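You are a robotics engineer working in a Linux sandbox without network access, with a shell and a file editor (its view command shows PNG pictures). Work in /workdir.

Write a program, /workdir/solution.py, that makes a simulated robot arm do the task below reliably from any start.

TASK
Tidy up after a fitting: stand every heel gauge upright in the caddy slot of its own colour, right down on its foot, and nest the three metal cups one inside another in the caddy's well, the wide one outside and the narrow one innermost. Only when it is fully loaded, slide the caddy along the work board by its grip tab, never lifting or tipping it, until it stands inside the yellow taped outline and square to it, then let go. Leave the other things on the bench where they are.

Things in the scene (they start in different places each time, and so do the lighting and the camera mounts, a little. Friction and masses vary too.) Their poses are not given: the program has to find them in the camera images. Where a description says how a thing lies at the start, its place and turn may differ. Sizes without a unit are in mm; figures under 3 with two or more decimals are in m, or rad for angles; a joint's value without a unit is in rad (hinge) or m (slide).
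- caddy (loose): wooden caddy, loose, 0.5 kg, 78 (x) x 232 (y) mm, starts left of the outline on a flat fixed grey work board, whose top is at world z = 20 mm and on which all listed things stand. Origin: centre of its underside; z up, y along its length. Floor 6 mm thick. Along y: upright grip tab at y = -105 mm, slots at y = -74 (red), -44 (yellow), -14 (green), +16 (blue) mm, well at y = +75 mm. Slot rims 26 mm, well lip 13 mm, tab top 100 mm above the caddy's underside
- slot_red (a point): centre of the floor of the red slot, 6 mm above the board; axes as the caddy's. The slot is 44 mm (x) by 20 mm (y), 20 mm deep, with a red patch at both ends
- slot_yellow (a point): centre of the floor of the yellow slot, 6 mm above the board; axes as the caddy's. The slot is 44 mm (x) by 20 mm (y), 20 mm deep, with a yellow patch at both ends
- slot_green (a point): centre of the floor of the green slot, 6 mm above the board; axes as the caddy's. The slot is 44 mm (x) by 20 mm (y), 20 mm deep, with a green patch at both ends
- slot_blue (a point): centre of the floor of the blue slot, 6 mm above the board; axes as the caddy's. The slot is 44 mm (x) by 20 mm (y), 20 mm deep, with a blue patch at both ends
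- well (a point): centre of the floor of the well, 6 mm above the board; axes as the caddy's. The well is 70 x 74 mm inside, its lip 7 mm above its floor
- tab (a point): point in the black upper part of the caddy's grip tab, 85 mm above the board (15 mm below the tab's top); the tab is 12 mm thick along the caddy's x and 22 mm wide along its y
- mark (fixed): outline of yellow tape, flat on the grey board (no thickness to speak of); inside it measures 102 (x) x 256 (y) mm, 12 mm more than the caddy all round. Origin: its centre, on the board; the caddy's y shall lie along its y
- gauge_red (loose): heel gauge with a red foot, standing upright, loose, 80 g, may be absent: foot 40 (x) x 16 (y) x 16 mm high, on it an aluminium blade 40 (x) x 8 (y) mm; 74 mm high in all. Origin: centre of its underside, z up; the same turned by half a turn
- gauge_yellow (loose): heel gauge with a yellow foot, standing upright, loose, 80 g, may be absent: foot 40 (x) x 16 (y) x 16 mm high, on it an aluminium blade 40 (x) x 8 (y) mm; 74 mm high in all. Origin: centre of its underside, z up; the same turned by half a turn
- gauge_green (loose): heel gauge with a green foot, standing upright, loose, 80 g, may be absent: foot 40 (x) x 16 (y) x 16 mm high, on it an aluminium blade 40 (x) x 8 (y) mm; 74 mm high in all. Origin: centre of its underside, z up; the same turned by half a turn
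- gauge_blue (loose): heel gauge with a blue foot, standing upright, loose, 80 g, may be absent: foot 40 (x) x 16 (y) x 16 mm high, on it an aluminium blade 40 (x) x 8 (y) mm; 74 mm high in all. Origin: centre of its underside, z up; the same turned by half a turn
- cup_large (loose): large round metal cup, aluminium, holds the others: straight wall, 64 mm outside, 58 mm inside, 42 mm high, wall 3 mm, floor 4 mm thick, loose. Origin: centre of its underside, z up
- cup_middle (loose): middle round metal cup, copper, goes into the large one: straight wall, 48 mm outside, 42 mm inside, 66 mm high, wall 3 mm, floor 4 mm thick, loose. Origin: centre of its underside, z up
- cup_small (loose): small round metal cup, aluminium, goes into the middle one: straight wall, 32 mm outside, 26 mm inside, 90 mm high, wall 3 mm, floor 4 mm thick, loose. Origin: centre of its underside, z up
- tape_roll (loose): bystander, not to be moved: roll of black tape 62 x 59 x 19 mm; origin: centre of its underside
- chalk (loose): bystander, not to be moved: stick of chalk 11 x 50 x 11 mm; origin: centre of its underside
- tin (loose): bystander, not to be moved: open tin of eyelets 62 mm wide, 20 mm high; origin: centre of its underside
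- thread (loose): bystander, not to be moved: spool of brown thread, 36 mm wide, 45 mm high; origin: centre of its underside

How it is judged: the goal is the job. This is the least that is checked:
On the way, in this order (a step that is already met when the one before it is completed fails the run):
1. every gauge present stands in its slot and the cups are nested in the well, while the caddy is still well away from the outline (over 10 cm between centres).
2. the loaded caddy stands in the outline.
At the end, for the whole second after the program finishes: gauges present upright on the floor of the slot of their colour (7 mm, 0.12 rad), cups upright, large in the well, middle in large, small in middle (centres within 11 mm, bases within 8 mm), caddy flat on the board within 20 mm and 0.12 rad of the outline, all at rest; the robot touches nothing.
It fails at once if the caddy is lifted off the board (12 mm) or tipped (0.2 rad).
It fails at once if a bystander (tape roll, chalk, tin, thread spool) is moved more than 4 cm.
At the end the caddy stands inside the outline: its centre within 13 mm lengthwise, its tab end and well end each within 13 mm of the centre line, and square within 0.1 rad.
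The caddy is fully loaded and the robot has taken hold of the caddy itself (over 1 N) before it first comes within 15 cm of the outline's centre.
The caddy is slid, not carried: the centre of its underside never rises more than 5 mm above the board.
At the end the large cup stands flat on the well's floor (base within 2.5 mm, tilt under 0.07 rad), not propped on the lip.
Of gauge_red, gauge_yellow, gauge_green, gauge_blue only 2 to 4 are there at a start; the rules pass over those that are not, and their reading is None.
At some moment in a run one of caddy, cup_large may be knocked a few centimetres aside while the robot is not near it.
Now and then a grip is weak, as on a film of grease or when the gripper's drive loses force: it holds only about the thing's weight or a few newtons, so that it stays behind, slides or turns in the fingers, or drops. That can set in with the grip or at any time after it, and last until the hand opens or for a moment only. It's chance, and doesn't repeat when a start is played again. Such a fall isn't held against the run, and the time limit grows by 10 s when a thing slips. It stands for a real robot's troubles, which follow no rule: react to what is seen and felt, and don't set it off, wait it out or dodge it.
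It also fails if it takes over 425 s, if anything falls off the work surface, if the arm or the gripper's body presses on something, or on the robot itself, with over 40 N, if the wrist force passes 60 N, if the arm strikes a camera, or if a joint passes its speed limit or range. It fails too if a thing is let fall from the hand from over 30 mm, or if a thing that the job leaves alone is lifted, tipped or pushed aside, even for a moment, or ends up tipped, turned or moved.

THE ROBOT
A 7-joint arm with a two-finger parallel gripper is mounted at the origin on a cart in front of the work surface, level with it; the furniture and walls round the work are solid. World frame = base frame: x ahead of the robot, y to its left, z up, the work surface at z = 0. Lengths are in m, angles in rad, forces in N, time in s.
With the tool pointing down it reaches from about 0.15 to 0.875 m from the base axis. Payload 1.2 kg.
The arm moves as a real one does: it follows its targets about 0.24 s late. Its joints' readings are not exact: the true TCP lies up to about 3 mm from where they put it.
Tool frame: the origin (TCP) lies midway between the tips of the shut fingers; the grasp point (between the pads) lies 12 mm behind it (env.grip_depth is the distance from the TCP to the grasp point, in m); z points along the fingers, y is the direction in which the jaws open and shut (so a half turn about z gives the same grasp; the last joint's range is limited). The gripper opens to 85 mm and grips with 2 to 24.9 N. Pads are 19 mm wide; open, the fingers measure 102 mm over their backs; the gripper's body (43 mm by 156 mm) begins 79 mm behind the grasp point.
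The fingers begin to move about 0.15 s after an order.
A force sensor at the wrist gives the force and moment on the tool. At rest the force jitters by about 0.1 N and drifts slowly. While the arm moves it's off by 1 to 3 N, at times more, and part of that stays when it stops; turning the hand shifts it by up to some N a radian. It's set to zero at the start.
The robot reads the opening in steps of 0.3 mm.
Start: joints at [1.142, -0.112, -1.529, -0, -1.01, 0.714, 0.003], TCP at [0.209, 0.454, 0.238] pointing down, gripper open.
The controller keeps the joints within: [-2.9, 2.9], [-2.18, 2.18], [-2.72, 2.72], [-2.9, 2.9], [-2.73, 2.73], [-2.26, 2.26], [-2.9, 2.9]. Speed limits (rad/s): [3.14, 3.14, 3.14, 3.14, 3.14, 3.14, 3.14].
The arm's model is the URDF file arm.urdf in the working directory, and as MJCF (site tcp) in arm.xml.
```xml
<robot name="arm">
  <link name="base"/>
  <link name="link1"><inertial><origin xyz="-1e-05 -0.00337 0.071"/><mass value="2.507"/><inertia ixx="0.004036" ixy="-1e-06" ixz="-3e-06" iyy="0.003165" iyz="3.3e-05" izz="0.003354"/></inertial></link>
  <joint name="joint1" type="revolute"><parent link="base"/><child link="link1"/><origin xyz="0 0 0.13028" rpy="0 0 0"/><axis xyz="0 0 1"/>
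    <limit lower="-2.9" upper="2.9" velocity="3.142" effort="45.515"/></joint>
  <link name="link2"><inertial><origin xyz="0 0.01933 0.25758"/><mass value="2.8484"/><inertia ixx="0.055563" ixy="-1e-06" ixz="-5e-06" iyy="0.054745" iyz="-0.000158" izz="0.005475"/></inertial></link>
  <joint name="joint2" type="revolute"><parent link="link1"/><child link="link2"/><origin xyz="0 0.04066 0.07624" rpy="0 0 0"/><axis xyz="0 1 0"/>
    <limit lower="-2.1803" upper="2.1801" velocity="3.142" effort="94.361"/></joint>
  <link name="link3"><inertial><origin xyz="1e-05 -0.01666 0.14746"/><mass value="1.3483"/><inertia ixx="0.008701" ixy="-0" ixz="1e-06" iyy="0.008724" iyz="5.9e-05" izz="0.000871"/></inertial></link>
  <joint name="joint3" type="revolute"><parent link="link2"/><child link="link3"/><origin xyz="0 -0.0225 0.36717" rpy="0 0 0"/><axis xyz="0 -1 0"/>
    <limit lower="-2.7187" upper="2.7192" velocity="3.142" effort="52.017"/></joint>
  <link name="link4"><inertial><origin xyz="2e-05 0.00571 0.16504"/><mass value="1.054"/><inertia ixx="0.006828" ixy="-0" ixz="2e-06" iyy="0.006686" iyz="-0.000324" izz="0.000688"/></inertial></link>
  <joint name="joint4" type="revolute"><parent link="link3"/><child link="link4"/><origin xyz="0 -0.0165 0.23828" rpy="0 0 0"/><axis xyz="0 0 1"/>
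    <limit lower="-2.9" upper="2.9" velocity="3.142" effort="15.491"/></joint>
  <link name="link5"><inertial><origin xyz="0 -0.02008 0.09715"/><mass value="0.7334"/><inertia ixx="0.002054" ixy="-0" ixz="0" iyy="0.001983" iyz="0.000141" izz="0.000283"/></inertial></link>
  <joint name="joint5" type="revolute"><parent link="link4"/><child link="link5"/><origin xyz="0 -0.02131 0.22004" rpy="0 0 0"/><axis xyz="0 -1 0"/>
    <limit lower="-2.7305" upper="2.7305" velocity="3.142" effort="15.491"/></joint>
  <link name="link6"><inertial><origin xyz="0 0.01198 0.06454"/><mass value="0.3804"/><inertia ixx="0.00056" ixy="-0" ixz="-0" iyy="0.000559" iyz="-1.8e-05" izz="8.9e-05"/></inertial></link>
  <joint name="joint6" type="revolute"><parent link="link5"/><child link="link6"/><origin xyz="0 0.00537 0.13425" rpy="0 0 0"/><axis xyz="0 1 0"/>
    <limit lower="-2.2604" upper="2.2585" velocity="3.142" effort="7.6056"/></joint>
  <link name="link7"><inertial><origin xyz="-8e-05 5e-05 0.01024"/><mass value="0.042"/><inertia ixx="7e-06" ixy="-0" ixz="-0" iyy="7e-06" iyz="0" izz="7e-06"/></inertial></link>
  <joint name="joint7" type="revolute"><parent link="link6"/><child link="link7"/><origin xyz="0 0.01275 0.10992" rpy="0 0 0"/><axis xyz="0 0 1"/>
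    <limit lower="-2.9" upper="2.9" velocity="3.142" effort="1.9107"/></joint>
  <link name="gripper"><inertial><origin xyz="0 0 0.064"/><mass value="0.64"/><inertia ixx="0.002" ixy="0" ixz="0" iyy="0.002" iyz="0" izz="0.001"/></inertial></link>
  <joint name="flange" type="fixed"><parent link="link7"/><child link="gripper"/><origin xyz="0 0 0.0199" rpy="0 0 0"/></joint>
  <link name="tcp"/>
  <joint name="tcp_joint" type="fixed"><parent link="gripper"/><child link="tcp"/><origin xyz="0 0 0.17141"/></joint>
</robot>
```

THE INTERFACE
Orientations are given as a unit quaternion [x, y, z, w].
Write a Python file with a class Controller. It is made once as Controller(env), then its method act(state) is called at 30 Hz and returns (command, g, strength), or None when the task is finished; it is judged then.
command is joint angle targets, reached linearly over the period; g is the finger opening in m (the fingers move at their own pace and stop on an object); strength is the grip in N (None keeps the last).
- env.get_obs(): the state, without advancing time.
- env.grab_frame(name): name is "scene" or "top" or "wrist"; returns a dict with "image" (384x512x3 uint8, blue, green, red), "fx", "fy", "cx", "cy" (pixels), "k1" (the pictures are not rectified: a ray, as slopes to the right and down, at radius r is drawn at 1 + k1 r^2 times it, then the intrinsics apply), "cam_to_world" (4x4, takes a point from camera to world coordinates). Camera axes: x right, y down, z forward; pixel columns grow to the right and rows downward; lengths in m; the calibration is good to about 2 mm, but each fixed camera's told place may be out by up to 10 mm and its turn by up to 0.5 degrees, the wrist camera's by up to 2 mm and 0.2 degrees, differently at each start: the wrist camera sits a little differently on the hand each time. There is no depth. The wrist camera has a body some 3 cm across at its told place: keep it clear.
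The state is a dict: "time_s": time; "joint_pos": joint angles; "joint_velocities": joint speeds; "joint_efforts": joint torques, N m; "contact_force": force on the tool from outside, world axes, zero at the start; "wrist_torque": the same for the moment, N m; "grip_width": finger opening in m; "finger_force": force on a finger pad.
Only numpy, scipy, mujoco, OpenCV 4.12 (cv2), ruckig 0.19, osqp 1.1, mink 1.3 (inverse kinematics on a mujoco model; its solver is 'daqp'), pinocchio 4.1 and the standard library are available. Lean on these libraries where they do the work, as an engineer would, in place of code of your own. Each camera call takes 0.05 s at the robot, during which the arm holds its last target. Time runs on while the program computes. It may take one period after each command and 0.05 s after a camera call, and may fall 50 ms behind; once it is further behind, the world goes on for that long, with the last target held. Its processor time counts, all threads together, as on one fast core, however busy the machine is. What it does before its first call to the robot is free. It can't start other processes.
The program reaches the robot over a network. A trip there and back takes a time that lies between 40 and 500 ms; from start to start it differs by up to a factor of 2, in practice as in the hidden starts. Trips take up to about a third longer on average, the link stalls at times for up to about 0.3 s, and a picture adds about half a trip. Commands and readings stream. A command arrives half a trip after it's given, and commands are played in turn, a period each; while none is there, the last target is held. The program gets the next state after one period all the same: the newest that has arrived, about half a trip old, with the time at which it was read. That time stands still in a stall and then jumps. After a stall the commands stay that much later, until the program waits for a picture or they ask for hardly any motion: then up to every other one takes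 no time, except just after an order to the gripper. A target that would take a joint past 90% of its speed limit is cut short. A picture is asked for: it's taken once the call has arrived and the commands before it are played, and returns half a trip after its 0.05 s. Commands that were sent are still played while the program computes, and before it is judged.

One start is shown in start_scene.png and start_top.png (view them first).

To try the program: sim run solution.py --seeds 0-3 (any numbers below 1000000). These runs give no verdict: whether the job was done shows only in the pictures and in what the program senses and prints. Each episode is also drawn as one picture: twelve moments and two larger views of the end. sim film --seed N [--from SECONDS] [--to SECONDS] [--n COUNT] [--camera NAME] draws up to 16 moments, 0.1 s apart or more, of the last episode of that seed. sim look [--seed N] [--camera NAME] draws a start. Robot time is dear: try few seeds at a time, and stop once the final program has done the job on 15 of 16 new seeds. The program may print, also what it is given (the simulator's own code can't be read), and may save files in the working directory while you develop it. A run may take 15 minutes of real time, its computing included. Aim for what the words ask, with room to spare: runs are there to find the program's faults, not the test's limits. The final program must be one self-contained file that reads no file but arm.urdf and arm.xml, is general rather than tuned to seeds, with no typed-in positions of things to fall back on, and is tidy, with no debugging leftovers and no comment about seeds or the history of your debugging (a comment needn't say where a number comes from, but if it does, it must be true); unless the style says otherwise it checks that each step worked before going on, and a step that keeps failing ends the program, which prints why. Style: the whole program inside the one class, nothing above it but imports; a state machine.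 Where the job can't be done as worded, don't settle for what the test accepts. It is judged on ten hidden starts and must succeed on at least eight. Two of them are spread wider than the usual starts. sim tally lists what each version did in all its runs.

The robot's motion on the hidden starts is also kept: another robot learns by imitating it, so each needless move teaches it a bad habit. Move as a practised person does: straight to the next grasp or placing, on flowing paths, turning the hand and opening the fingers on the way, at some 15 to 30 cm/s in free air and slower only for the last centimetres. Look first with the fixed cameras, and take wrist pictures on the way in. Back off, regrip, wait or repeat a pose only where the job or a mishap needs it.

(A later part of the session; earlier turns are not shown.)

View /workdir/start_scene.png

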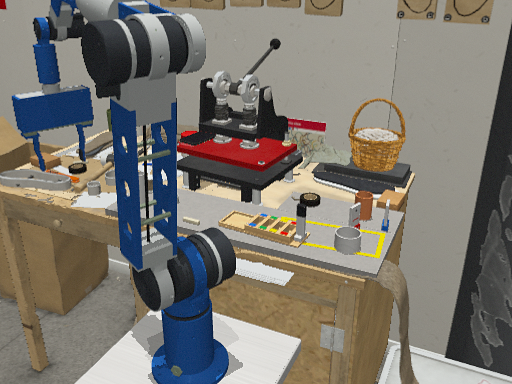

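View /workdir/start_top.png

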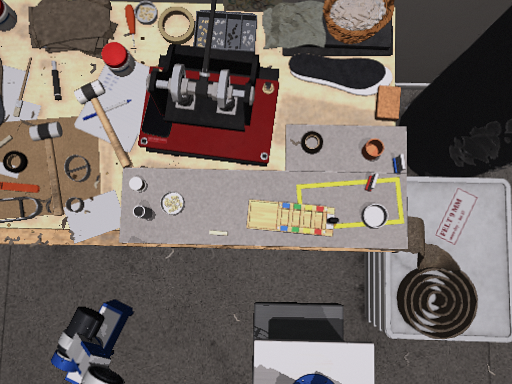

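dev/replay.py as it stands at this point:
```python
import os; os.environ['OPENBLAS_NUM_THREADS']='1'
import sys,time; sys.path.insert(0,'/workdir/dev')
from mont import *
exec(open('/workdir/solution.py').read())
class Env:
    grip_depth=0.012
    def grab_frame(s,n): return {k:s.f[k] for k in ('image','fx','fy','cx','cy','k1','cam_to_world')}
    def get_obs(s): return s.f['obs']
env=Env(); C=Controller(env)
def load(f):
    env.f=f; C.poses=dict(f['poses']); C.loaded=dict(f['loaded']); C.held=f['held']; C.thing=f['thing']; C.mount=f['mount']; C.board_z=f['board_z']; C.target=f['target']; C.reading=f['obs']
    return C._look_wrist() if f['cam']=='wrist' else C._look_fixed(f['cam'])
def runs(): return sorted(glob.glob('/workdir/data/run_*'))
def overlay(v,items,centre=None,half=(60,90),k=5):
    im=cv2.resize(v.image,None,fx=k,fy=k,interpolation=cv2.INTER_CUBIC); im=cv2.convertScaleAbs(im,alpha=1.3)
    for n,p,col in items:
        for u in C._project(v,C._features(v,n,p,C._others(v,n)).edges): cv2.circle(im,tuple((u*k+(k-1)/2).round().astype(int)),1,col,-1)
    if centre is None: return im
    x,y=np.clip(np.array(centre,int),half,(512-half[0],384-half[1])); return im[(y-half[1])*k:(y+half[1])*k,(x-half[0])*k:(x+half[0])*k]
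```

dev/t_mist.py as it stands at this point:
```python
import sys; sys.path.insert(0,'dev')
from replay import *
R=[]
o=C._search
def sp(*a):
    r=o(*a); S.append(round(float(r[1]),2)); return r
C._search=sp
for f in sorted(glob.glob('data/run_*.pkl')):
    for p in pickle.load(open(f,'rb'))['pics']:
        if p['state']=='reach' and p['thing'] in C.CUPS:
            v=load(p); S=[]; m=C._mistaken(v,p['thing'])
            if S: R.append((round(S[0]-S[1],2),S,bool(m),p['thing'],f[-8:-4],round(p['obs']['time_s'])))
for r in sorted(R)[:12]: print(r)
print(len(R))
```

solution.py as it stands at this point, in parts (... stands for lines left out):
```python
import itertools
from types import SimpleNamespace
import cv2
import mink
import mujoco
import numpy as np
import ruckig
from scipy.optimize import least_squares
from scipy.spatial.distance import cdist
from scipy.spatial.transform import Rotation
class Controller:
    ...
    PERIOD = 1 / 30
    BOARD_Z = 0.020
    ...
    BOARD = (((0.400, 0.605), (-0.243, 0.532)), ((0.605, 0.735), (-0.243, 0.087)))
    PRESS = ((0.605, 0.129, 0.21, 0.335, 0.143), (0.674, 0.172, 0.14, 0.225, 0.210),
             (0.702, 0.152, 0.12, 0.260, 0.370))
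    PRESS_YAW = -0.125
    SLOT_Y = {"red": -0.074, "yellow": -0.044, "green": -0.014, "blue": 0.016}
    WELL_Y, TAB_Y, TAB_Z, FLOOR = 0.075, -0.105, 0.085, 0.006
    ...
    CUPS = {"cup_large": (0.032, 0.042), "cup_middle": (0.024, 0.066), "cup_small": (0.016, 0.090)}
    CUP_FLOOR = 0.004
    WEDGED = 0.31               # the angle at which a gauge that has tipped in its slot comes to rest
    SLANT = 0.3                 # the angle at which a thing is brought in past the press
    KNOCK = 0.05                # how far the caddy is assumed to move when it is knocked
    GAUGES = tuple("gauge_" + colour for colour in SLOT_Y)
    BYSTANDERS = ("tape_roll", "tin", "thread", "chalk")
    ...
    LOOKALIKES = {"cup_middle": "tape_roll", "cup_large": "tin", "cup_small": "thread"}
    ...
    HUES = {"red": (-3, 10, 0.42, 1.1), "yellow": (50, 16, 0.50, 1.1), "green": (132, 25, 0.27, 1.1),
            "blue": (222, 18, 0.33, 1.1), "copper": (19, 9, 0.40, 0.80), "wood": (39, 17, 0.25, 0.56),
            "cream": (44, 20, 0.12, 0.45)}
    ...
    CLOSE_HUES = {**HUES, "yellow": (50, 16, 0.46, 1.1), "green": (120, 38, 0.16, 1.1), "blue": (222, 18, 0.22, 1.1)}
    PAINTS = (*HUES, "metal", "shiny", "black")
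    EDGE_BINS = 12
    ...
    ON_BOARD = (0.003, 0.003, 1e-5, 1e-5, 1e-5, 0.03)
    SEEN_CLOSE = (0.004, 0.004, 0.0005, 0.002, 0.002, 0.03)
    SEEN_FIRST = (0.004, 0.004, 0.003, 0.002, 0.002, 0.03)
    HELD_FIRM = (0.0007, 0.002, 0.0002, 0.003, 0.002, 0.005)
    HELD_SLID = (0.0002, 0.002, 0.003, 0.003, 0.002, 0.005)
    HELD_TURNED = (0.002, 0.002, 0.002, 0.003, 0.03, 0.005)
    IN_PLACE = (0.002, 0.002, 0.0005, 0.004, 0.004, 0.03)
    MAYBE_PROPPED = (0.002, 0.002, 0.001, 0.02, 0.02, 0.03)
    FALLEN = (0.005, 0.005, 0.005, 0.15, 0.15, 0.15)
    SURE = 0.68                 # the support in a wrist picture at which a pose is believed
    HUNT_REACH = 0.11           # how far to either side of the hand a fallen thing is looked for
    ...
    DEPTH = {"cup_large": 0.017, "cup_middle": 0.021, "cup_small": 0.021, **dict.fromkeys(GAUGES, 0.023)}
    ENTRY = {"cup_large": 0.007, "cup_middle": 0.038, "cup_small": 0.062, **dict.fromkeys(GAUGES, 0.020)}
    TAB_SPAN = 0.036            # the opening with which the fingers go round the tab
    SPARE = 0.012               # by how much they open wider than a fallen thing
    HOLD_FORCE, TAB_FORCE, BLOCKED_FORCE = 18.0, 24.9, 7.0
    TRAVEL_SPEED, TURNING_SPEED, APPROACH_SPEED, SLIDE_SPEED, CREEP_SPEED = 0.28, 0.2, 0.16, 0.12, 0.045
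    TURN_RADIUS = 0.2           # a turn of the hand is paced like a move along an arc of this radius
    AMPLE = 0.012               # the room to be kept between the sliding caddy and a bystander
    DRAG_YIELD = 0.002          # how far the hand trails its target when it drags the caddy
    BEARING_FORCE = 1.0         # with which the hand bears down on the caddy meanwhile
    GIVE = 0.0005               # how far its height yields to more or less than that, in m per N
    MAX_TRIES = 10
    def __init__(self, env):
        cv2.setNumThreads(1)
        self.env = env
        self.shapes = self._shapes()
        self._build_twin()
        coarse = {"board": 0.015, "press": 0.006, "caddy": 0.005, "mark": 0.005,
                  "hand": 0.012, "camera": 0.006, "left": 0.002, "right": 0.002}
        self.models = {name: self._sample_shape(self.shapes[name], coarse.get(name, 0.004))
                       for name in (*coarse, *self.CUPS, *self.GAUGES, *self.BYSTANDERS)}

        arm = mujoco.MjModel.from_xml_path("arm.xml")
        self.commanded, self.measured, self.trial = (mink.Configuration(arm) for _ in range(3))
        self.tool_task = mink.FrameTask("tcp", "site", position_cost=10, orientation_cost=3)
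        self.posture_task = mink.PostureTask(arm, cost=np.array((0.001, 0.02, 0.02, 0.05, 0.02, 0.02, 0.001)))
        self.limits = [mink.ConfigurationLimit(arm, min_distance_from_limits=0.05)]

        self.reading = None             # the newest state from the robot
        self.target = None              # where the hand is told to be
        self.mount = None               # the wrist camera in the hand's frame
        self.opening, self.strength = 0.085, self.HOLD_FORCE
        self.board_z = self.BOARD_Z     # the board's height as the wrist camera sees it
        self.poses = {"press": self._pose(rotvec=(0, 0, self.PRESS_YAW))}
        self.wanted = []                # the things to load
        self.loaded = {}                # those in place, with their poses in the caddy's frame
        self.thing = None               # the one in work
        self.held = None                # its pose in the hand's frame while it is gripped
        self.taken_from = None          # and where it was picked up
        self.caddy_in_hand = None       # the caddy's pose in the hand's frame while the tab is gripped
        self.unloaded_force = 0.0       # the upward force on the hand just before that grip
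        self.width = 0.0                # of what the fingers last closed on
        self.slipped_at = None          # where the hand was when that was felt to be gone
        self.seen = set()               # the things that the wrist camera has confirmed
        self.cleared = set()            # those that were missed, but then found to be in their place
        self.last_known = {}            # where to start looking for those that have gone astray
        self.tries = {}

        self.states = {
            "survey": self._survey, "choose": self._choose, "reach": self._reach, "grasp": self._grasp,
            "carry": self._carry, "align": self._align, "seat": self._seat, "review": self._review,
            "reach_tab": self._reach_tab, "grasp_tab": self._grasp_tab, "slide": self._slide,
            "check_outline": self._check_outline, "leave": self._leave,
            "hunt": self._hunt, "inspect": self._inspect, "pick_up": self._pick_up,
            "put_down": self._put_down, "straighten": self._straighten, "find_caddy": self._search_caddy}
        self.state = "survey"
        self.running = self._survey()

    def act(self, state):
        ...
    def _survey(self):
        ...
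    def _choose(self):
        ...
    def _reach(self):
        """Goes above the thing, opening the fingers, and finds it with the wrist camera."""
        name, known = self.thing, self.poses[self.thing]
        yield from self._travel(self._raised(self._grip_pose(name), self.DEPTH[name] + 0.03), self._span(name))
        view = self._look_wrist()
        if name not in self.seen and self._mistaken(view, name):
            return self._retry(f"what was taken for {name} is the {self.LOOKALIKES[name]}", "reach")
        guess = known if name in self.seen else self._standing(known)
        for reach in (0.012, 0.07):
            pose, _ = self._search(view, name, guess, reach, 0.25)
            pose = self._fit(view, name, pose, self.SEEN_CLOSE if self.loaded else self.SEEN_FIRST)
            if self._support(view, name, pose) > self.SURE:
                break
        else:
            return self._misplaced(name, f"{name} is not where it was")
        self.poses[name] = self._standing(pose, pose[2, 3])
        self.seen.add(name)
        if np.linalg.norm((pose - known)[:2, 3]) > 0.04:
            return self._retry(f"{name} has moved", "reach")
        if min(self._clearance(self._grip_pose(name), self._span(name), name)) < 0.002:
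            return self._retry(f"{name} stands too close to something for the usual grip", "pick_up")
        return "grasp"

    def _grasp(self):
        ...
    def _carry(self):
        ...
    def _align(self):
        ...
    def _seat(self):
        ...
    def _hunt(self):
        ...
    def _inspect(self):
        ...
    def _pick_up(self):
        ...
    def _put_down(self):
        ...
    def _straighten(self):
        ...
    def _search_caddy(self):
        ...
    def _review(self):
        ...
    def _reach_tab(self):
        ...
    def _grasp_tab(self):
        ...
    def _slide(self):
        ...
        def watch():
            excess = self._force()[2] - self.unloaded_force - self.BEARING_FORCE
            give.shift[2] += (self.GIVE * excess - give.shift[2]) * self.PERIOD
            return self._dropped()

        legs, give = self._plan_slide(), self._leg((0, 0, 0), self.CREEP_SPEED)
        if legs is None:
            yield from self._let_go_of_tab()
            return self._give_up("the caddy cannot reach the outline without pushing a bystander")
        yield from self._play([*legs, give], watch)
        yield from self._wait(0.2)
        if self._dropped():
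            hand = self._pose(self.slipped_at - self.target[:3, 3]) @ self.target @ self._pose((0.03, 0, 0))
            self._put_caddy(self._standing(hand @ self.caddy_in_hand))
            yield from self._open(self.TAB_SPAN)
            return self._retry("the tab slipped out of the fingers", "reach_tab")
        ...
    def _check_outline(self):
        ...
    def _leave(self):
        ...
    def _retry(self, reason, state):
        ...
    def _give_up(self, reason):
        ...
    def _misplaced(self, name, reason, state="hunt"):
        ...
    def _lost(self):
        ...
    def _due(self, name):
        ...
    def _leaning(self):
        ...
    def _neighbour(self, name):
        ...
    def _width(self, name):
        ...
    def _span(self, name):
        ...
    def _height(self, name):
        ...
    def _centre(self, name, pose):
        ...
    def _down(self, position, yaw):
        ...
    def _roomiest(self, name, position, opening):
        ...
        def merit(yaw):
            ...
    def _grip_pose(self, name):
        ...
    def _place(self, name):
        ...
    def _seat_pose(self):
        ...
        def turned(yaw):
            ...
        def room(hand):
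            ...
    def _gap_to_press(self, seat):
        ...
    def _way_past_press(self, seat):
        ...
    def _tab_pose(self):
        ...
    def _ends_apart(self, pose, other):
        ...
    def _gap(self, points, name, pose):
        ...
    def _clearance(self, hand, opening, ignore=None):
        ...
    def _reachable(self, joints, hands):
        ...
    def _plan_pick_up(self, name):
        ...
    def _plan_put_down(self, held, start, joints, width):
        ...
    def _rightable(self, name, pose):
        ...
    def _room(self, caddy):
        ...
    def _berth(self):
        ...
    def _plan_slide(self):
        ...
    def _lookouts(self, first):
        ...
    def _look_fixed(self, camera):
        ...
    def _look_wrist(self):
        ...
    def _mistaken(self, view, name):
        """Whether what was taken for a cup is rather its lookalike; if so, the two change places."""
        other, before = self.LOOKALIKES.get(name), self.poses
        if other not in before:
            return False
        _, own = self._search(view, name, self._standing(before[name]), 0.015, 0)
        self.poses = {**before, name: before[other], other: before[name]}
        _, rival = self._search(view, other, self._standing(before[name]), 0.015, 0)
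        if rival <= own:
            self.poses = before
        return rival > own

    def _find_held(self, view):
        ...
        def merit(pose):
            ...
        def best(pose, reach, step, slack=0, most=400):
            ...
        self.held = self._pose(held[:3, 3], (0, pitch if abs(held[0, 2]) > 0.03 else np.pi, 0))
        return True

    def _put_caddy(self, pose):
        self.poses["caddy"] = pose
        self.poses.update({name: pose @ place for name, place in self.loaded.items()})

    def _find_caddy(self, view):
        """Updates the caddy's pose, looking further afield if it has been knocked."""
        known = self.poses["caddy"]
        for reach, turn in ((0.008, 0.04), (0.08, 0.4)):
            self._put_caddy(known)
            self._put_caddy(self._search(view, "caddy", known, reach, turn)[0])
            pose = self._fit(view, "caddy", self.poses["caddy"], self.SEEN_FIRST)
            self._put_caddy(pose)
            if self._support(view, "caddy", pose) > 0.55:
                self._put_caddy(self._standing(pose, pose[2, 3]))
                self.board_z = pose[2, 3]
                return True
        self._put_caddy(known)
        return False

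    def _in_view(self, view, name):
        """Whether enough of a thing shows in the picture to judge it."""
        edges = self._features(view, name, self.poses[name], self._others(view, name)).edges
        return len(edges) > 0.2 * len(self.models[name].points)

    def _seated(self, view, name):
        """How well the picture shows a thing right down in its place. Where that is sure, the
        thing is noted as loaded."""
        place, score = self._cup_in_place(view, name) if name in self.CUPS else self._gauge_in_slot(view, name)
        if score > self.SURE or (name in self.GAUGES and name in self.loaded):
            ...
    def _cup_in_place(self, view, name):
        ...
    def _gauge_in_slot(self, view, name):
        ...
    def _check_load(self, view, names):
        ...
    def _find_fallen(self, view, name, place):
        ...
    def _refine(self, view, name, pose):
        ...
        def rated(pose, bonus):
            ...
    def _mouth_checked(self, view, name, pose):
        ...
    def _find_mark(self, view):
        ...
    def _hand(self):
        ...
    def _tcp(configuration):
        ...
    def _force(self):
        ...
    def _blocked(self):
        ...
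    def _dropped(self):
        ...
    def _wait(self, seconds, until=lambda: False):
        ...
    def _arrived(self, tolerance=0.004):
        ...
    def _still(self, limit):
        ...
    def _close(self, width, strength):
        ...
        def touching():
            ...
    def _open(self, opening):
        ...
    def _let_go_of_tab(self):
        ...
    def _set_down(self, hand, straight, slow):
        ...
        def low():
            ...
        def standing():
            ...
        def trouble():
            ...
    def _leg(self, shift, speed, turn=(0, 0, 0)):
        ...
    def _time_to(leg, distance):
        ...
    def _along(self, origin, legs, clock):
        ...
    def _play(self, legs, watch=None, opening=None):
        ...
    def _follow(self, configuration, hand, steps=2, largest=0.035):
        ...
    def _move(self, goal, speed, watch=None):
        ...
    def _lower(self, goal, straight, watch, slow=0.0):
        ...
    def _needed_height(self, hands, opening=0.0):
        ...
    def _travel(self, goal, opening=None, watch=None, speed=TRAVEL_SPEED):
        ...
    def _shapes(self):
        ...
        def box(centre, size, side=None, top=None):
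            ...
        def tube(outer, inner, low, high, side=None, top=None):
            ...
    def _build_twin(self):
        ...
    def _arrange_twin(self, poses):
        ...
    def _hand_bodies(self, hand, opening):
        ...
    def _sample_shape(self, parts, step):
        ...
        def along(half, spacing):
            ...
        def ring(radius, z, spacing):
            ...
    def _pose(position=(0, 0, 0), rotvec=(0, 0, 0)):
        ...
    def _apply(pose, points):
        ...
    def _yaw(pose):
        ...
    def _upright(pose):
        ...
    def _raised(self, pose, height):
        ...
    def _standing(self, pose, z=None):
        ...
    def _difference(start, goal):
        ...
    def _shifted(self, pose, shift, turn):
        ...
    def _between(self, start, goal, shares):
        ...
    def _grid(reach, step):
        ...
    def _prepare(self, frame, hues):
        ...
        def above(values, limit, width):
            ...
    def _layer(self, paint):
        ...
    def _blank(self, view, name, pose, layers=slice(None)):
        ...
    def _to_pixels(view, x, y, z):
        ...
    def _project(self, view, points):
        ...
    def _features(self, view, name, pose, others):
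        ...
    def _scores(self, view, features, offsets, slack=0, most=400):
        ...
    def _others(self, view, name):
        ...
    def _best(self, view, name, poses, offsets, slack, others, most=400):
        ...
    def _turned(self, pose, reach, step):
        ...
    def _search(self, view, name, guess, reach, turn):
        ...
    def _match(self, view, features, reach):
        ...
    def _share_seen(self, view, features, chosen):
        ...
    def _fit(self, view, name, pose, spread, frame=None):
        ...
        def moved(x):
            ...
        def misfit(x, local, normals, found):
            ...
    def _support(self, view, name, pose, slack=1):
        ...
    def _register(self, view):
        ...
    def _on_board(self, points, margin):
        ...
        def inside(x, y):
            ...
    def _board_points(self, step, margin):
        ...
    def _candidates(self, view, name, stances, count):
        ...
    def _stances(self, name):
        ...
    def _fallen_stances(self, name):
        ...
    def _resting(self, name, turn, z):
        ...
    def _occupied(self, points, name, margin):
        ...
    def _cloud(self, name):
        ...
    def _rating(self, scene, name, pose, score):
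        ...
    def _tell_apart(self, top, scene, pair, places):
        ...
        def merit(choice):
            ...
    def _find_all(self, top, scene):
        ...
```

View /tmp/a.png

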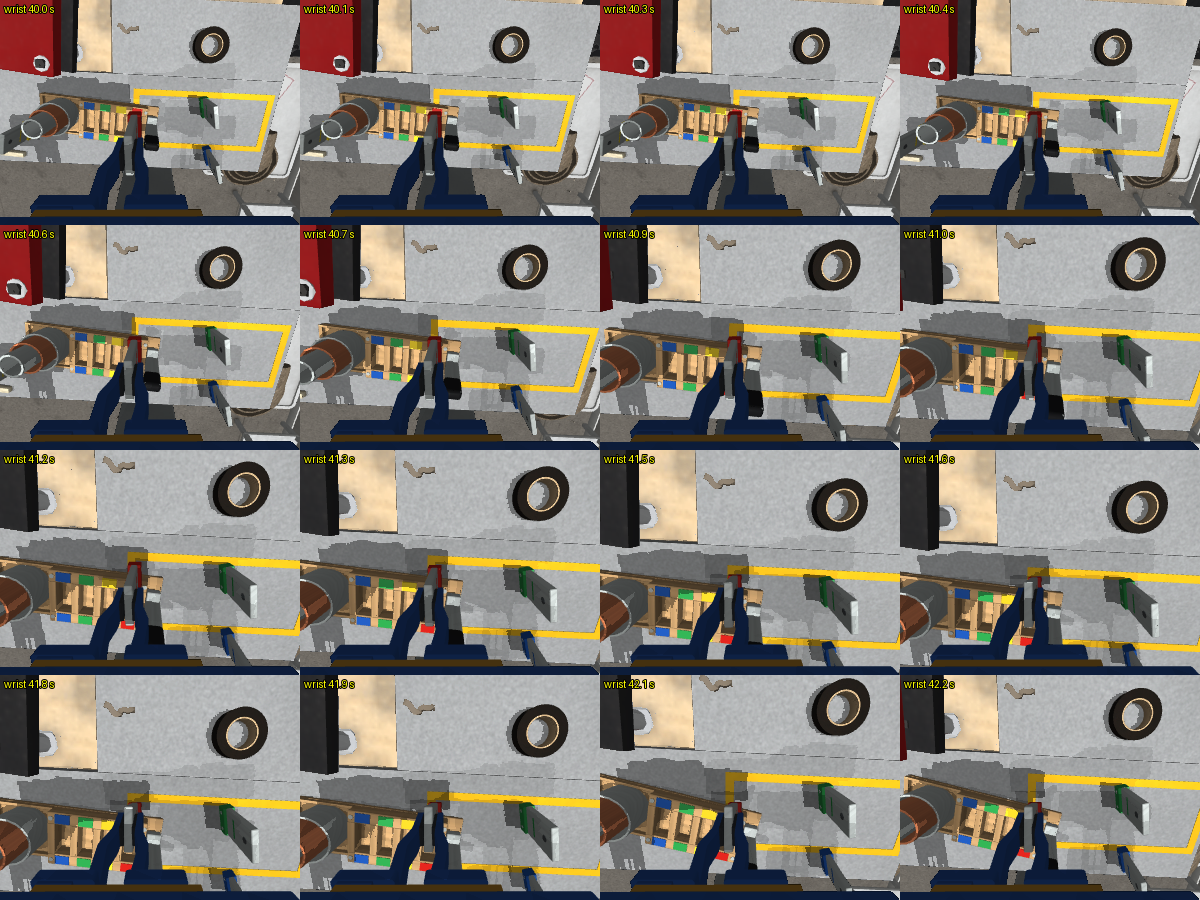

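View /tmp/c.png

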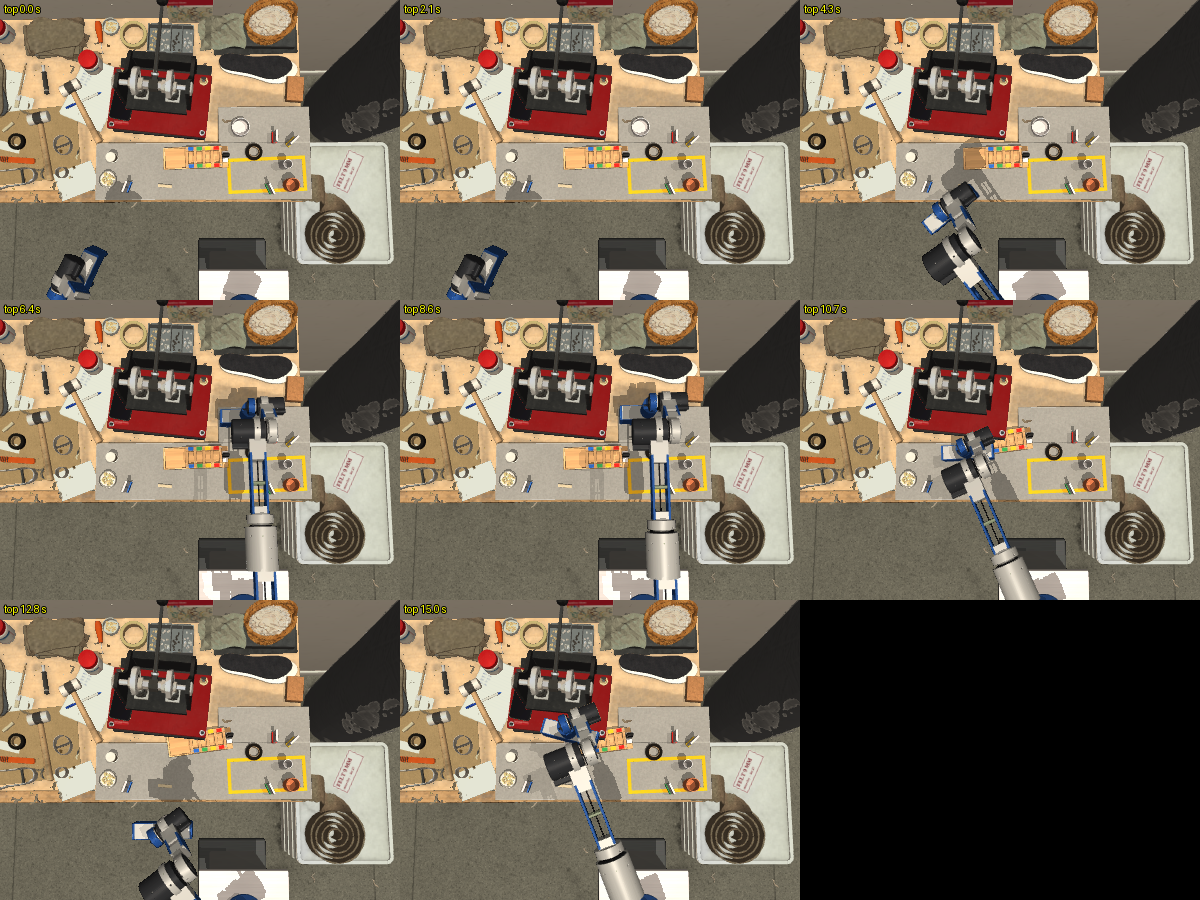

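```bash
cd /workdir && p=$(sim film --seed 130 --from 39.2 --to 40.3 --n 12 --camera wrist | sed 's/picture: //'); cp $p /tmp/a.png; cat > dev/t_knock.py <<'E'
import sys; sys.path.insert(0,'dev')
from replay import *
rng=np.random.default_rng(int(sys.argv[1])); bad=[]; n=0; true=[]
for f in runs()[-14:][int(sys.argv[1])::4]:
    for p in pickle.load(open(f,'rb'))['pics']:
        if p['state']=='align' and rng.random()<.8:
            v=load(p); C._find_held(v)
            if not C._find_caddy(v): continue
            t=C.poses['caddy']; true.append(round(float(C._support(v,'caddy',t)),2))
            for k in range(6):
                a=rng.uniform(0,6.28); m=rng.uniform(.008,.04); g=C._shifted(t,(m*np.cos(a),m*np.sin(a),0),(0,0,rng.uniform(-.15,.15)))
                C._put_caddy(g); ok=C._find_caddy(v); e=C._ends_apart(C.poses['caddy'],t); n+=1
                if e>.002: bad.append((ok,round(e*1e3),round(float(C._support(v,'caddy',C.poses['caddy'])),2),true[-1]))
print(n,sorted(true)[:4],bad)
E
(for a in 0 1 2 3; do python dev/t_knock.py $a & done; wait)
```

View /tmp/a.png

```text
66 [0.91, 0.92, 0.93, 0.95] [(True, 11, 0.69, 0.93), (True, 5, 0.87, 0.93), (True, 8, 0.87, 0.96), (True, 10, 0.57, 0.96), (True, 6, 0.89, 0.97), (True, 14, 0.58, 0.92), (True, 11, 0.65, 0.92), (True, 10, 0.68, 0.92), (True, 10, 0.57, 0.98), (True, 5, 0.86, 0.98), (True, 6, 0.73, 0.91), (True, 16, 0.57, 0.91), (True, 7, 0.86, 0.91), (True, 8, 0.86, 0.95), (True, 11, 0.64, 0.96)]
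90 [0.91, 0.91, 0.91, 0.92] [(True, 9, 0.71, 0.96), (True, 9, 0.61, 0.96), (True, 11, 0.64, 0.96), (True, 10, 0.63, 0.97), (True, 10, 0.59, 0.97), (True, 6, 0.9, 0.95), (True, 6, 0.9, 0.95), (True, 2, 0.94, 0.95), (True, 5, 0.88, 0.91), (True, 10, 0.57, 0.91), (True, 7, 0.75, 0.91), (True, 16, 0.57, 0.92), (True, 9, 0.83, 0.92), (True, 11, 0.65, 0.92), (True, 3, 0.91, 0.92), (True, 11, 0.62, 0.91), (True, 11, 0.63, 0.91), (True, 10, 0.6, 0.91), (True, 9, 0.84, 0.91), (True, 6, 0.87, 0.91), (True, 10, 0.64, 0.95), (True, 10, 0.77, 0.95), (True, 11, 0.59, 0.95), (True, 9, 0.68, 0.96), (True, 11, 0.64, 0.96), (True, 12, 0.59, 0.96), (True, 10, 0.59, 0.95), (True, 11, 0.59, 0.94), (True, 12, 0.69, 0.94), (True, 11, 0.56, 0.94)]
96 [0.95, 0.95, 0.95, 0.95] [(True, 9, 0.58, 0.95), (True, 13, 0.57, 0.95), (True, 3, 0.9, 0.95), (True, 8, 0.82, 0.97), (True, 3, 0.92, 0.96), (True, 13, 0.67, 0.95), (True, 10, 0.78, 0.95), (True, 15, 0.64, 0.95), (True, 11, 0.58, 0.95), (True, 3, 0.94, 0.97), (True, 10, 0.63, 0.97), (True, 11, 0.62, 0.96), (True, 13, 0.57, 0.95), (True, 6, 0.87, 0.96), (True, 13, 0.72, 0.96), (True, 6, 0.78, 0.96), (True, 8, 0.75, 0.96), (True, 6, 0.91, 0.95), (True, 10, 0.63, 0.97), (True, 9, 0.58, 0.97), (True, 9, 0.61, 0.97), (True, 12, 0.63, 0.96), (True, 9, 0.69, 0.96), (True, 15, 0.6, 0.96), (True, 12, 0.55, 0.95), (True, 8, 0.76, 0.95), (True, 9, 0.55, 0.95)]
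132 [0.91, 0.91, 0.91, 0.91] [(True, 13, 0.64, 0.92), (True, 5, 0.88, 0.91), (True, 10, 0.6, 0.91), (True, 4, 0.83, 0.92), (True, 10, 0.59, 0.92), (True, 3, 0.88, 0.92), (True, 5, 0.79, 0.91), (True, 5, 0.85, 0.91), (True, 13, 0.59, 0.91), (True, 2, 0.92, 0.93), (True, 8, 0.85, 0.91), (True, 10, 0.63, 0.91), (True, 12, 0.7, 0.95), (True, 8, 0.88, 0.94), (True, 11, 0.6, 0.94), (True, 10, 0.61, 0.94), (True, 11, 0.63, 0.95), (True, 5, 0.89, 0.95), (True, 12, 0.71, 0.95), (True, 5, 0.75, 0.91), (True, 3, 0.89, 0.92), (True, 3, 0.85, 0.92), (True, 10, 0.62, 0.92), (True, 9, 0.6, 0.92), (True, 3, 0.9, 0.91), (True, 3, 0.89, 0.92), (True, 11, 0.6, 0.92), (True, 13, 0.67, 0.91)]
```

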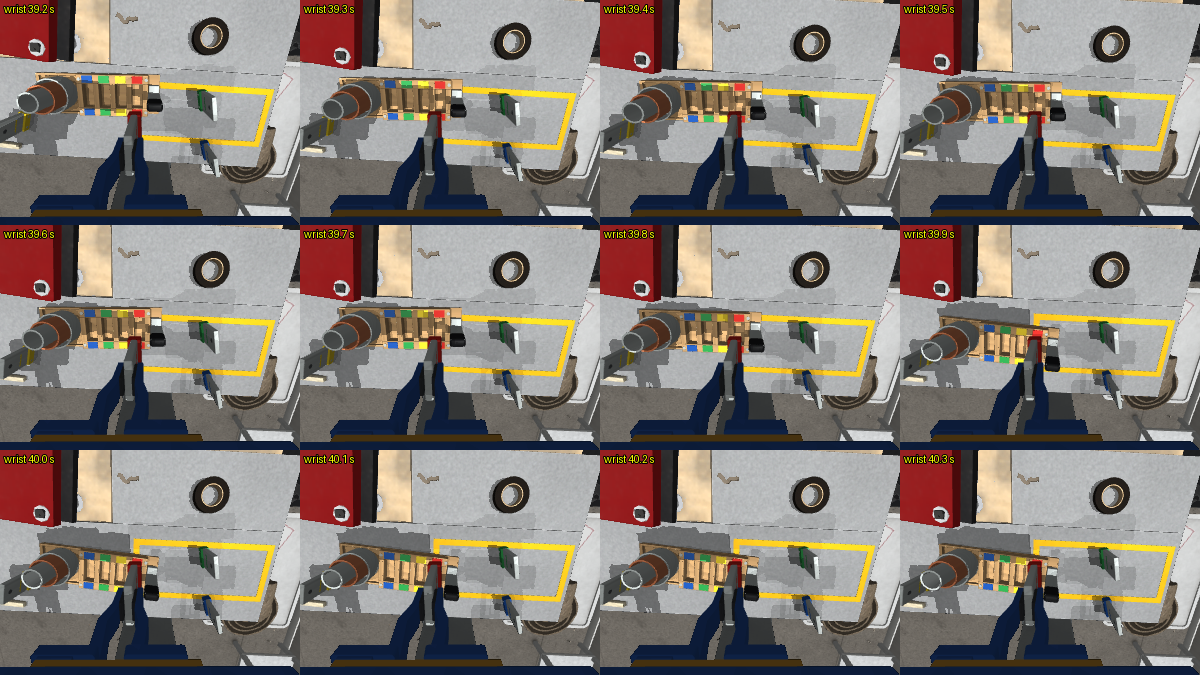

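```bash
cd /workdir && sed -i 's/m=rng.uniform(.008,.04)/m=rng.uniform(.02,.06)/' dev/t_knock.py && echo before && (for a in 0 1 2 3; do python dev/t_knock.py $a & done; wait) && python - <<'E'
exec(open('dev/ed.py').read())
between('''    def _find_caddy(self, view):''','''    def _in_view(self''','''    def _find_caddy(self, view):
        """Updates the caddy's pose, and says whether it could be made out. Unless it is plainly
        where it was, it is also looked for further afield, as it may have been knocked."""
        known, found, most = self.poses["caddy"], None, 0.55
        for reach, turn in ((0.008, 0.04), (0.08, 0.4)):
            self._put_caddy(known)
            self._put_caddy(self._search(view, "caddy", known, reach, turn)[0])
            pose = self._fit(view, "caddy", self.poses["caddy"], self.SEEN_FIRST)
            self._put_caddy(pose)
            support = self._support(view, "caddy", pose)
            if support > most:
                found, most = pose, support
            if support > 0.85 and self._ends_apart(pose, known) < 0.005:
                break
        if found is not None:
            known, self.board_z = self._standing(found, found[2, 3]), found[2, 3]
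        self._put_caddy(known)
        return found is not None

''')
save()
E
echo after; (for a in 0 1 2 3; do python dev/t_knock.py $a & done; wait); sed -i 's/m=rng.uniform(.02,.06)/m=rng.uniform(.008,.04)/' dev/t_knock.py; echo after small; (for a in 0 1 2 3; do python dev/t_knock.py $a & done; wait)
```

```text
before
66 [0.91, 0.92, 0.93, 0.95] [(True, 10, 0.6, 0.93), (True, 9, 0.57, 0.96), (True, 10, 0.61, 0.97), (True, 66, 0.55, 0.95), (True, 10, 0.59, 0.96), (True, 13, 0.57, 0.91)]
90 [0.91, 0.91, 0.91, 0.92] [(True, 12, 0.56, 0.95), (True, 11, 0.62, 0.95), (True, 10, 0.61, 0.91), (True, 12, 0.6, 0.91), (True, 12, 0.59, 0.91), (True, 14, 0.6, 0.95), (True, 10, 0.62, 0.94), (True, 10, 0.58, 0.93), (True, 9, 0.56, 0.93)]
96 [0.95, 0.95, 0.95, 0.95] [(True, 65, 0.55, 0.97), (True, 11, 0.66, 0.96), (True, 10, 0.58, 0.95), (True, 12, 0.61, 0.95), (True, 13, 0.46, 0.96), (True, 11, 0.55, 0.95), (True, 11, 0.63, 0.96), (True, 11, 0.64, 0.96)]
132 [0.91, 0.91, 0.91, 0.91] [(True, 11, 0.62, 0.92), (True, 2, 0.92, 0.93), (True, 9, 0.6, 0.95), (True, 12, 0.6, 0.91), (True, 10, 0.6, 0.92)]
after
66 [0.91, 0.92, 0.93, 0.95] []
90 [0.91, 0.91, 0.91, 0.92] []
96 [0.95, 0.95, 0.95, 0.95] []
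132 [0.91, 0.91, 0.91, 0.91] [(True, 2, 0.92, 0.93)]
after small
66 [0.91, 0.92, 0.93, 0.95] []
90 [0.91, 0.91, 0.91, 0.92] []
96 [0.95, 0.95, 0.95, 0.95] []
132 [0.91, 0.91, 0.91, 0.91] []
```

```bash
cd /workdir && cat > dev/t_cupknock.py <<'E'
import sys; sys.path.insert(0,'dev')
from replay import *
rng=np.random.default_rng(int(sys.argv[1])); n=0; swaps=[]; bad=[]; riv=[]
o=C._search; S=[]
def sp(*a):
    r=o(*a); S.append(r[1]); return r
C._search=sp
for f in runs()[int(sys.argv[1])::4]:
    for p in pickle.load(open(f,'rb'))['pics']:
        if p['state']=='reach' and p['thing']=='cup_large':
            v=load(p); name='cup_large'; t=C._fit(v,name,C._search(v,name,C._standing(C.poses[name]),.012,.25)[0],C.SEEN_FIRST); P=dict(C.poses)
            for k in range(12):
                a=rng.uniform(0,6.28); m=rng.uniform(.015,.06); g=C._standing(C._shifted(t,(m*np.cos(a),m*np.sin(a),0),(0,0,0))); C.poses={**P,name:g}; n+=1; S.clear()
                mis=C._mistaken(v,name); riv+=S[1:]
                if mis: swaps.append(np.round(S,2).tolist()); continue
                for reach in (.012,.07):
                    q=C._fit(v,name,C._search(v,name,g,reach,.25)[0],C.SEEN_FIRST); s=C._support(v,name,q)
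                    if s>C.SURE: break
                e=np.linalg.norm((q-t)[:2,3])
                if e>.002: bad.append((round(m*1e3),round(e*1e3),round(float(s),2)))
print(n,'swaps',len(swaps),swaps[:4],'max rival %.2f'%max(riv),'bad',bad)
E
(for a in 0 1 2 3; do python dev/t_cupknock.py $a & done; wait)
```

```text
72 swaps 2 [[0.33, 0.34], [0.26, 0.27]] max rival 0.46 bad [(24, 3, 0.73), (24, 6, 0.68), (23, 3, 0.7), (24, 5, 0.7), (19, 3, 0.72)]
72 swaps 1 [[0.26, 0.29]] max rival 0.29 bad [(19, 3, 0.74)]
72 swaps 0 [] max rival 0.30 bad [(19, 3, 0.73), (22, 3, 0.76), (18, 3, 0.74), (21, 4, 0.7), (24, 3, 0.69)]
84 swaps 0 [] max rival 0.40 bad [(22, 3, 0.75), (22, 3, 0.75), (21, 4, 0.72)]
```

```bash
cd /workdir && python - <<'E'
exec(open('dev/ed.py').read())
rep('''            if self._support(view, name, pose) > self.SURE:
                break
        else:''','''            if self._support(view, name, pose) > self.SURE and np.abs(pose - guess)[:2, 3].max() < reach:
                break
        else:''')
rep('''        if rival <= own:
            self.poses = before
        return rival > own
''','''        mistaken = rival > max(own, 0.55)
        if not mistaken:
            self.poses = before
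        return mistaken
''')
save()
E
sed -i 's/if s>C.SURE: break/if s>C.SURE and np.abs(q-g)[:2,3].max()<reach: break/' dev/t_cupknock.py; (for a in 0 1 2 3; do python dev/t_cupknock.py $a & done; wait); python dev/t_mist.py | head -3
cat > dev/t_nom2.py <<'E'
import sys; sys.path.insert(0,'dev')
from replay import *
ns={}; exec(open('dev/v8.py').read(),ns); old=ns['Controller']._find_caddy
D=[]; wide=0; G=[]
for f in runs()[int(sys.argv[1])::4]:
    for p in pickle.load(open(f,'rb'))['pics']:
        if p['state'] in('align','review','reach_tab','check_outline','leave','hunt') and 'caddy' in p['poses']:
            v=load(p)
            if p['state']=='align': C._find_held(v)
            if p['state']=='hunt' and not C._in_view(v,'caddy'): continue
            k=C.poses['caddy']; a=old(C,v); A=C.poses['caddy']; sa=C._support(v,'caddy',A); C._put_caddy(k); b=C._find_caddy(v); B=C.poses['caddy']
            D.append((round(1e3*C._ends_apart(A,B),1),a,b,p['state'],f[-8:-4],round(p['obs']['time_s']),round(float(sa),2),round(float(C._support(v,'caddy',B)),2)))
        if p['state']=='reach':
            v=load(p); n=p['thing']; g=C._standing(C.poses[n]); r=[]
            for reach in (.012,.07):
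                q=C._fit(v,n,C._search(v,n,g,reach,.25)[0],C.SEEN_CLOSE if C.loaded else C.SEEN_FIRST); r.append((q,C._support(v,n,q)))
            if r[0][1]>C.SURE and np.abs(r[0][0]-g)[:2,3].max()>=.012: G.append((n,round(np.abs(r[0][0]-g)[:2,3].max()*1e3),round(np.linalg.norm((r[0][0]-r[1][0])[:2,3])*1e3,1),round(r[0][1],2),round(r[1][1],2)))
print(len(D),sorted(D)[-4:],G)
E
(for a in 0 1 2 3; do python dev/t_nom2.py $a & done; wait) | sed 's/np.float64//g'
```

```text
72 swaps 0 [] max rival 0.29 bad []
72 swaps 0 [] max rival 0.30 bad []
72 swaps 0 [] max rival 0.46 bad []
84 swaps 0 [] max rival 0.40 bad []
(-0.25, [0.52, 0.77], True, 'cup_small', 'a00e', 5)
(0.26, [0.53, 0.27], False, 'cup_middle', 'e8de', 41)
(0.29, [0.67, 0.38], False, 'cup_small', '896b', 28)
66 [((0.1), True, True, 'align', '769b', 11, 0.96, 0.96), ((0.1), True, True, 'check_outline', 'e214', 64, 0.84, 0.84), ((0.3), True, True, 'check_outline', 'e214', 63, 0.85, 0.83), ((2.7), True, True, 'check_outline', '6500', 68, 0.75, 0.87)] []
67 [((0.0), True, True, 'reach_tab', '8a52', 87, 0.87, 0.87), ((0.0), True, True, 'reach_tab', 'e8de', 107, 0.87, 0.87), ((0.0), True, True, 'review', '2db5', 58, 0.95, 0.95), ((0.0), True, True, 'review', '602a', 65, 0.96, 0.96)] [('cup_middle', 14, (0.1), (0.75), (0.75))]
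74 [((0.0), True, True, 'review', 'ac9c', 66, 0.96, 0.96), ((0.1), True, True, 'align', '7b97', 10, 0.96, 0.96), ((0.2), True, True, 'check_outline', '7b97', 68, 0.9, 0.9), ((2.3), True, True, 'align', '0320', 65, 0.83, 0.9)] []
71 [((0.0), True, True, 'reach_tab', '9712', 56, 0.89, 0.89), ((0.0), True, True, 'reach_tab', 'a387', 56, 0.9, 0.9), ((0.0), True, True, 'review', '9712', 54, 0.93, 0.93), ((0.1), True, True, 'check_outline', 'a387', 63, 0.83, 0.83)] []
```

```bash
cd /workdir && awk 'length>120' solution.py; diff dev/v5.py solution.py | grep '^>' | cut -c3- | head -190
```

```text
    # The bystander that each cup resembles when seen from above.
    LOOKALIKES = {"cup_middle": "tape_roll", "cup_large": "tin", "cup_small": "thread"}
    # Close up, glare and light off the wood can wash out a gauge's foot.
    CLOSE_HUES = {**HUES, "yellow": (50, 16, 0.46, 1.1), "green": (120, 38, 0.16, 1.1), "blue": (222, 18, 0.22, 1.1)}
    AMPLE = 0.012               # the room to be kept between the sliding caddy and a bystander
    DRAG_YIELD = 0.002          # how far the hand trails its target when it drags the caddy
    BEARING_FORCE = 1.0         # with which the hand bears down on the caddy meanwhile
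    GIVE = 0.0005               # how far its height yields to more or less than that, in m per N
        if name not in self.seen and self._mistaken(view, name):
            return self._retry(f"what was taken for {name} is the {self.LOOKALIKES[name]}", "reach")
            if self._support(view, name, pose) > self.SURE and np.abs(pose - guess)[:2, 3].max() < reach:
            give.shift[2] += (self.GIVE * excess - give.shift[2]) * self.PERIOD
        """Finds caddy and outline in one wrist picture, still holding the tab, and compares them
        once the arm has settled."""
            firm = self._ends_apart(self.poses["caddy"], expected) < 0.006
            self.caddy_in_hand = np.linalg.inv(view.hand) @ self.poses["caddy"]
            yield from self._wait(2.0, lambda: self._still(0.015))
            self._put_caddy(self._standing(self._hand() @ self.caddy_in_hand))
            if error < 0.009 and self._ends_apart(self.poses["caddy"], self._berth()) < 0.007:
            if firm and not self._dropped():
        """Lets go of the caddy and checks from above that it has stayed in the outline."""
        view = self._look_wrist()
        if not self._find_caddy(view):
            return self._retry("cannot make out the caddy", "reach_tab")
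        self._find_mark(view)
        error = self._ends_apart(self.poses["caddy"], self.poses["mark"])
        if error > 0.010:
            return self._retry(f"the caddy was left {error * 1e3:.0f} mm off", "grasp_tab")
        print(f"{self.reading['time_s']:.1f} s: the caddy stands in the outline, within {error * 1e3:.0f} mm, with "
              + ", ".join(self.loaded))
        waiting = self.poses.keys() & set(self.wanted) - {name, *self.loaded}
        gaps = {other: cdist(self._cloud(other)[:, :2], self._cloud(name)[:, :2]).min()
                for other in waiting if self._upright(self.poses[other])}
        place = self.poses["caddy"] @ self._place(self.thing)
        if self.thing in self.GAUGES:
            return turned(0)
                rooms = (self._clearance(hand @ self._pose((0, 0, -back)), width + self.SPARE, name)
                         for back in (0, 0.02))
                    held = np.linalg.inv(hand) @ pose
                    if joints is not None and self._plan_put_down(held, hand, joints, width) is not None:
            sideways = [self._pose(rotvec=a * np.pi / 2 * hand[:3, 1]) for a in (-1, 1)]
            stance = min(sideways, key=lambda turn: (turn @ hand)[2, 2])
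    def _room(self, caddy):
        """How far from the bystanders the caddy would stand in a pose, up to what is ample."""
        local = [self._apply(np.linalg.inv(caddy), self._cloud(name)) for name in self.BYSTANDERS if name in self.poses]
        gaps = [(np.abs(points) - self.shapes["caddy"][0].half)[:, :2].max(axis=1).min() for points in local]
        return min(gaps + [self.AMPLE])

    def _berth(self):
        """Where the caddy shall stand: amid the outline, or a little aside if a bystander lies close."""
        middle = self._standing(self.poses["mark"], self.poses["caddy"][2, 3])
        return max((middle @ self._pose((x, 0, 0)) for x in (0, -0.003, 0.003, -0.006, 0.006)), key=self._room)

        """Legs that take the caddy to its berth: straight if that clears the bystanders, else with
        the sideways part done sooner or later, or on a swerve away from the press; None if there
        is no clear way. The arm yields under the drag, so it aims a little beyond. A hand that
        has stuck short of its target may yet catch up, so it counts as being halfway there."""
        hand, berth = self._between(self._hand(), self.target, [0.5])[0], self._berth()
        shift, turn = self._difference(hand, berth @ np.linalg.inv(self.caddy_in_hand))
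        shift[2] = turn[:2] = 0
        swerves = [x for x in (0.02, 0.04) if abs(shift[1]) > 0.05 and self._on_board(berth[:3, 3] - (x, 0, 0), 0.025)]
        timings = ((0, 1.0), (0, 0.6), (0, 0.35), (0.4, 0.6), (-0.4, 0.5))
        best, least = None, np.inf
        for swerve, (delay, share) in itertools.product([0, *swerves], timings):
            along, back = self._leg((0, shift[1], 0), self.SLIDE_SPEED), self._leg((swerve, 0, 0), self.CREEP_SPEED)
            length = max(abs(shift[0] - swerve), self.TURN_RADIUS * np.linalg.norm(turn))
            aside = self._leg((shift[0] - swerve, 0, 0), speed, turn)
            back.start = along.start + max(along.duration - 0.3, 0)
            legs = [along, aside, back]
            clocks = np.arange(0, max(leg.start + leg.duration for leg in legs) + 0.1, 0.1)
            rooms = np.array([self._room(self._along(hand, legs, clock) @ self.caddy_in_hand) for clock in clocks])
            pinch = np.sum((self.AMPLE - rooms) ** 2)
            if rooms.min() > min(rooms[0] - 0.001, 0) and rooms[-1] > 0 and pinch < 0.6 * least:
                best, least = legs, pinch
            if least == 0:
        view = self._prepare(self.env.grab_frame(camera), self.HUES)
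        view = self._prepare(self.env.grab_frame("wrist"), self.CLOSE_HUES)
    def _mistaken(self, view, name):
        """Whether what was taken for a cup is rather its lookalike; if so, the two change places."""
        other, before = self.LOOKALIKES.get(name), self.poses
        if other not in before:
            return False
        _, own = self._search(view, name, self._standing(before[name]), 0.015, 0)
        self.poses = {**before, name: before[other], other: before[name]}
        _, rival = self._search(view, other, self._standing(before[name]), 0.015, 0)
        mistaken = rival > max(own, 0.55)
        if not mistaken:
            self.poses = before
        return mistaken

            crosswise = np.abs(features.normals[:, 1]) > 0.8
            return self._support(view, name, pose, 0) * self._share_seen(view, features, crosswise)
                   (self._fit(view, name, slid, self.HELD_SLID, pads), 0.85)]
        features = self._features(view, name, pose, others)
        outlined = self._share_seen(view, features, np.ones(len(features.edges), bool)) > 0.65
        if self._support(view, name, pose) < 0.5 and not outlined:
        """Updates the caddy's pose, and says whether it could be made out. Unless it is plainly
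        where it was, it is also looked for further afield, as it may have been knocked."""
        known, found, most = self.poses["caddy"], None, 0.55
            support = self._support(view, "caddy", pose)
            if support > most:
                found, most = pose, support
            if support > 0.85 and self._ends_apart(pose, known) < 0.005:
                break
        if found is not None:
            known, self.board_z = self._standing(found, found[2, 3]), found[2, 3]
        return found is not None
            if self._in_view(view, name) and self._seated(view, name) < 0.4 and name not in self.cleared:
            rough = [self._best(view, name, [self._pose(middle) @ stance], side - middle, 4, {}, 40)
                     for side in sides for middle in [side.mean(axis=0)] for stance in stances]
        """Updates the outline's pose, and those of the bystanders that show along with it."""
        for name in self.BYSTANDERS:
            if name in self.poses and self._in_view(view, name):
                pose, score = self._search(view, name, self._standing(self.poses[name]), 0.01, 0)
                if score > 0.55:
                    self.poses[name] = pose
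        return near and self._still(0.03)

    def _still(self, limit):
        return np.abs(self.reading["joint_velocities"]).max() < limit
        """Stops pulling, opens the fingers and, if they have opened, lifts the hand clear."""
        self.opening = self.TAB_SPAN
        yield from self._move(self._hand(), self.APPROACH_SPEED)
        spec, box, cylinder = mujoco.MjSpec(), mujoco.mjtGeom.mjGEOM_BOX, mujoco.mjtGeom.mjGEOM_CYLINDER
                    body.add_geom(type=cylinder, pos=part.centre, size=(part.outer, part.half[2], 0))
    def _prepare(self, frame, hues):
                 for name, (centre, width, low, high) in hues.items()}
    def _tell_apart(self, top, scene, pair, places):
        """Shares the places out between a cup and its lookalike, as (rating, name, pose) for each.
        A real thing also resembles the other of the two, which a chance match seldom does."""
        def merit(choice):
            first, second = ratings[list(choice)]
            return first[0] + second[1] + 0.3 * (first[1] + second[0])

        found = [[self._search(top, name, place, 0.015, 0) for name in pair] for place in places]
        ratings = np.array([[self._rating(scene, name, *match) for name, match in zip(pair, row)] for row in found])
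        apart = cdist(*([row[k][0][:2, 3] for row in found] for k in (0, 1))) > 0.035
        choice = max(np.argwhere(apart), key=merit)
        return [(ratings[i, k], pair[k], found[i][k][0]) for k, i in enumerate(choice)]

        middle, large, small = self.LOOKALIKES.items()
        for group in (("caddy",), ("mark",), middle, large, (*self.GAUGES, "chalk"), small):
            matches = [(name, pose, score) for name in group
                       for pose, score in self._candidates(top, name, self._stances(name), 4)]
            if group in (middle, large, small):
                rated = self._tell_apart(top, scene, group, [pose for _, pose, _ in matches])
            else:
                rated = [(self._rating(scene, name, pose, score), name, pose) for name, pose, score in matches]
```

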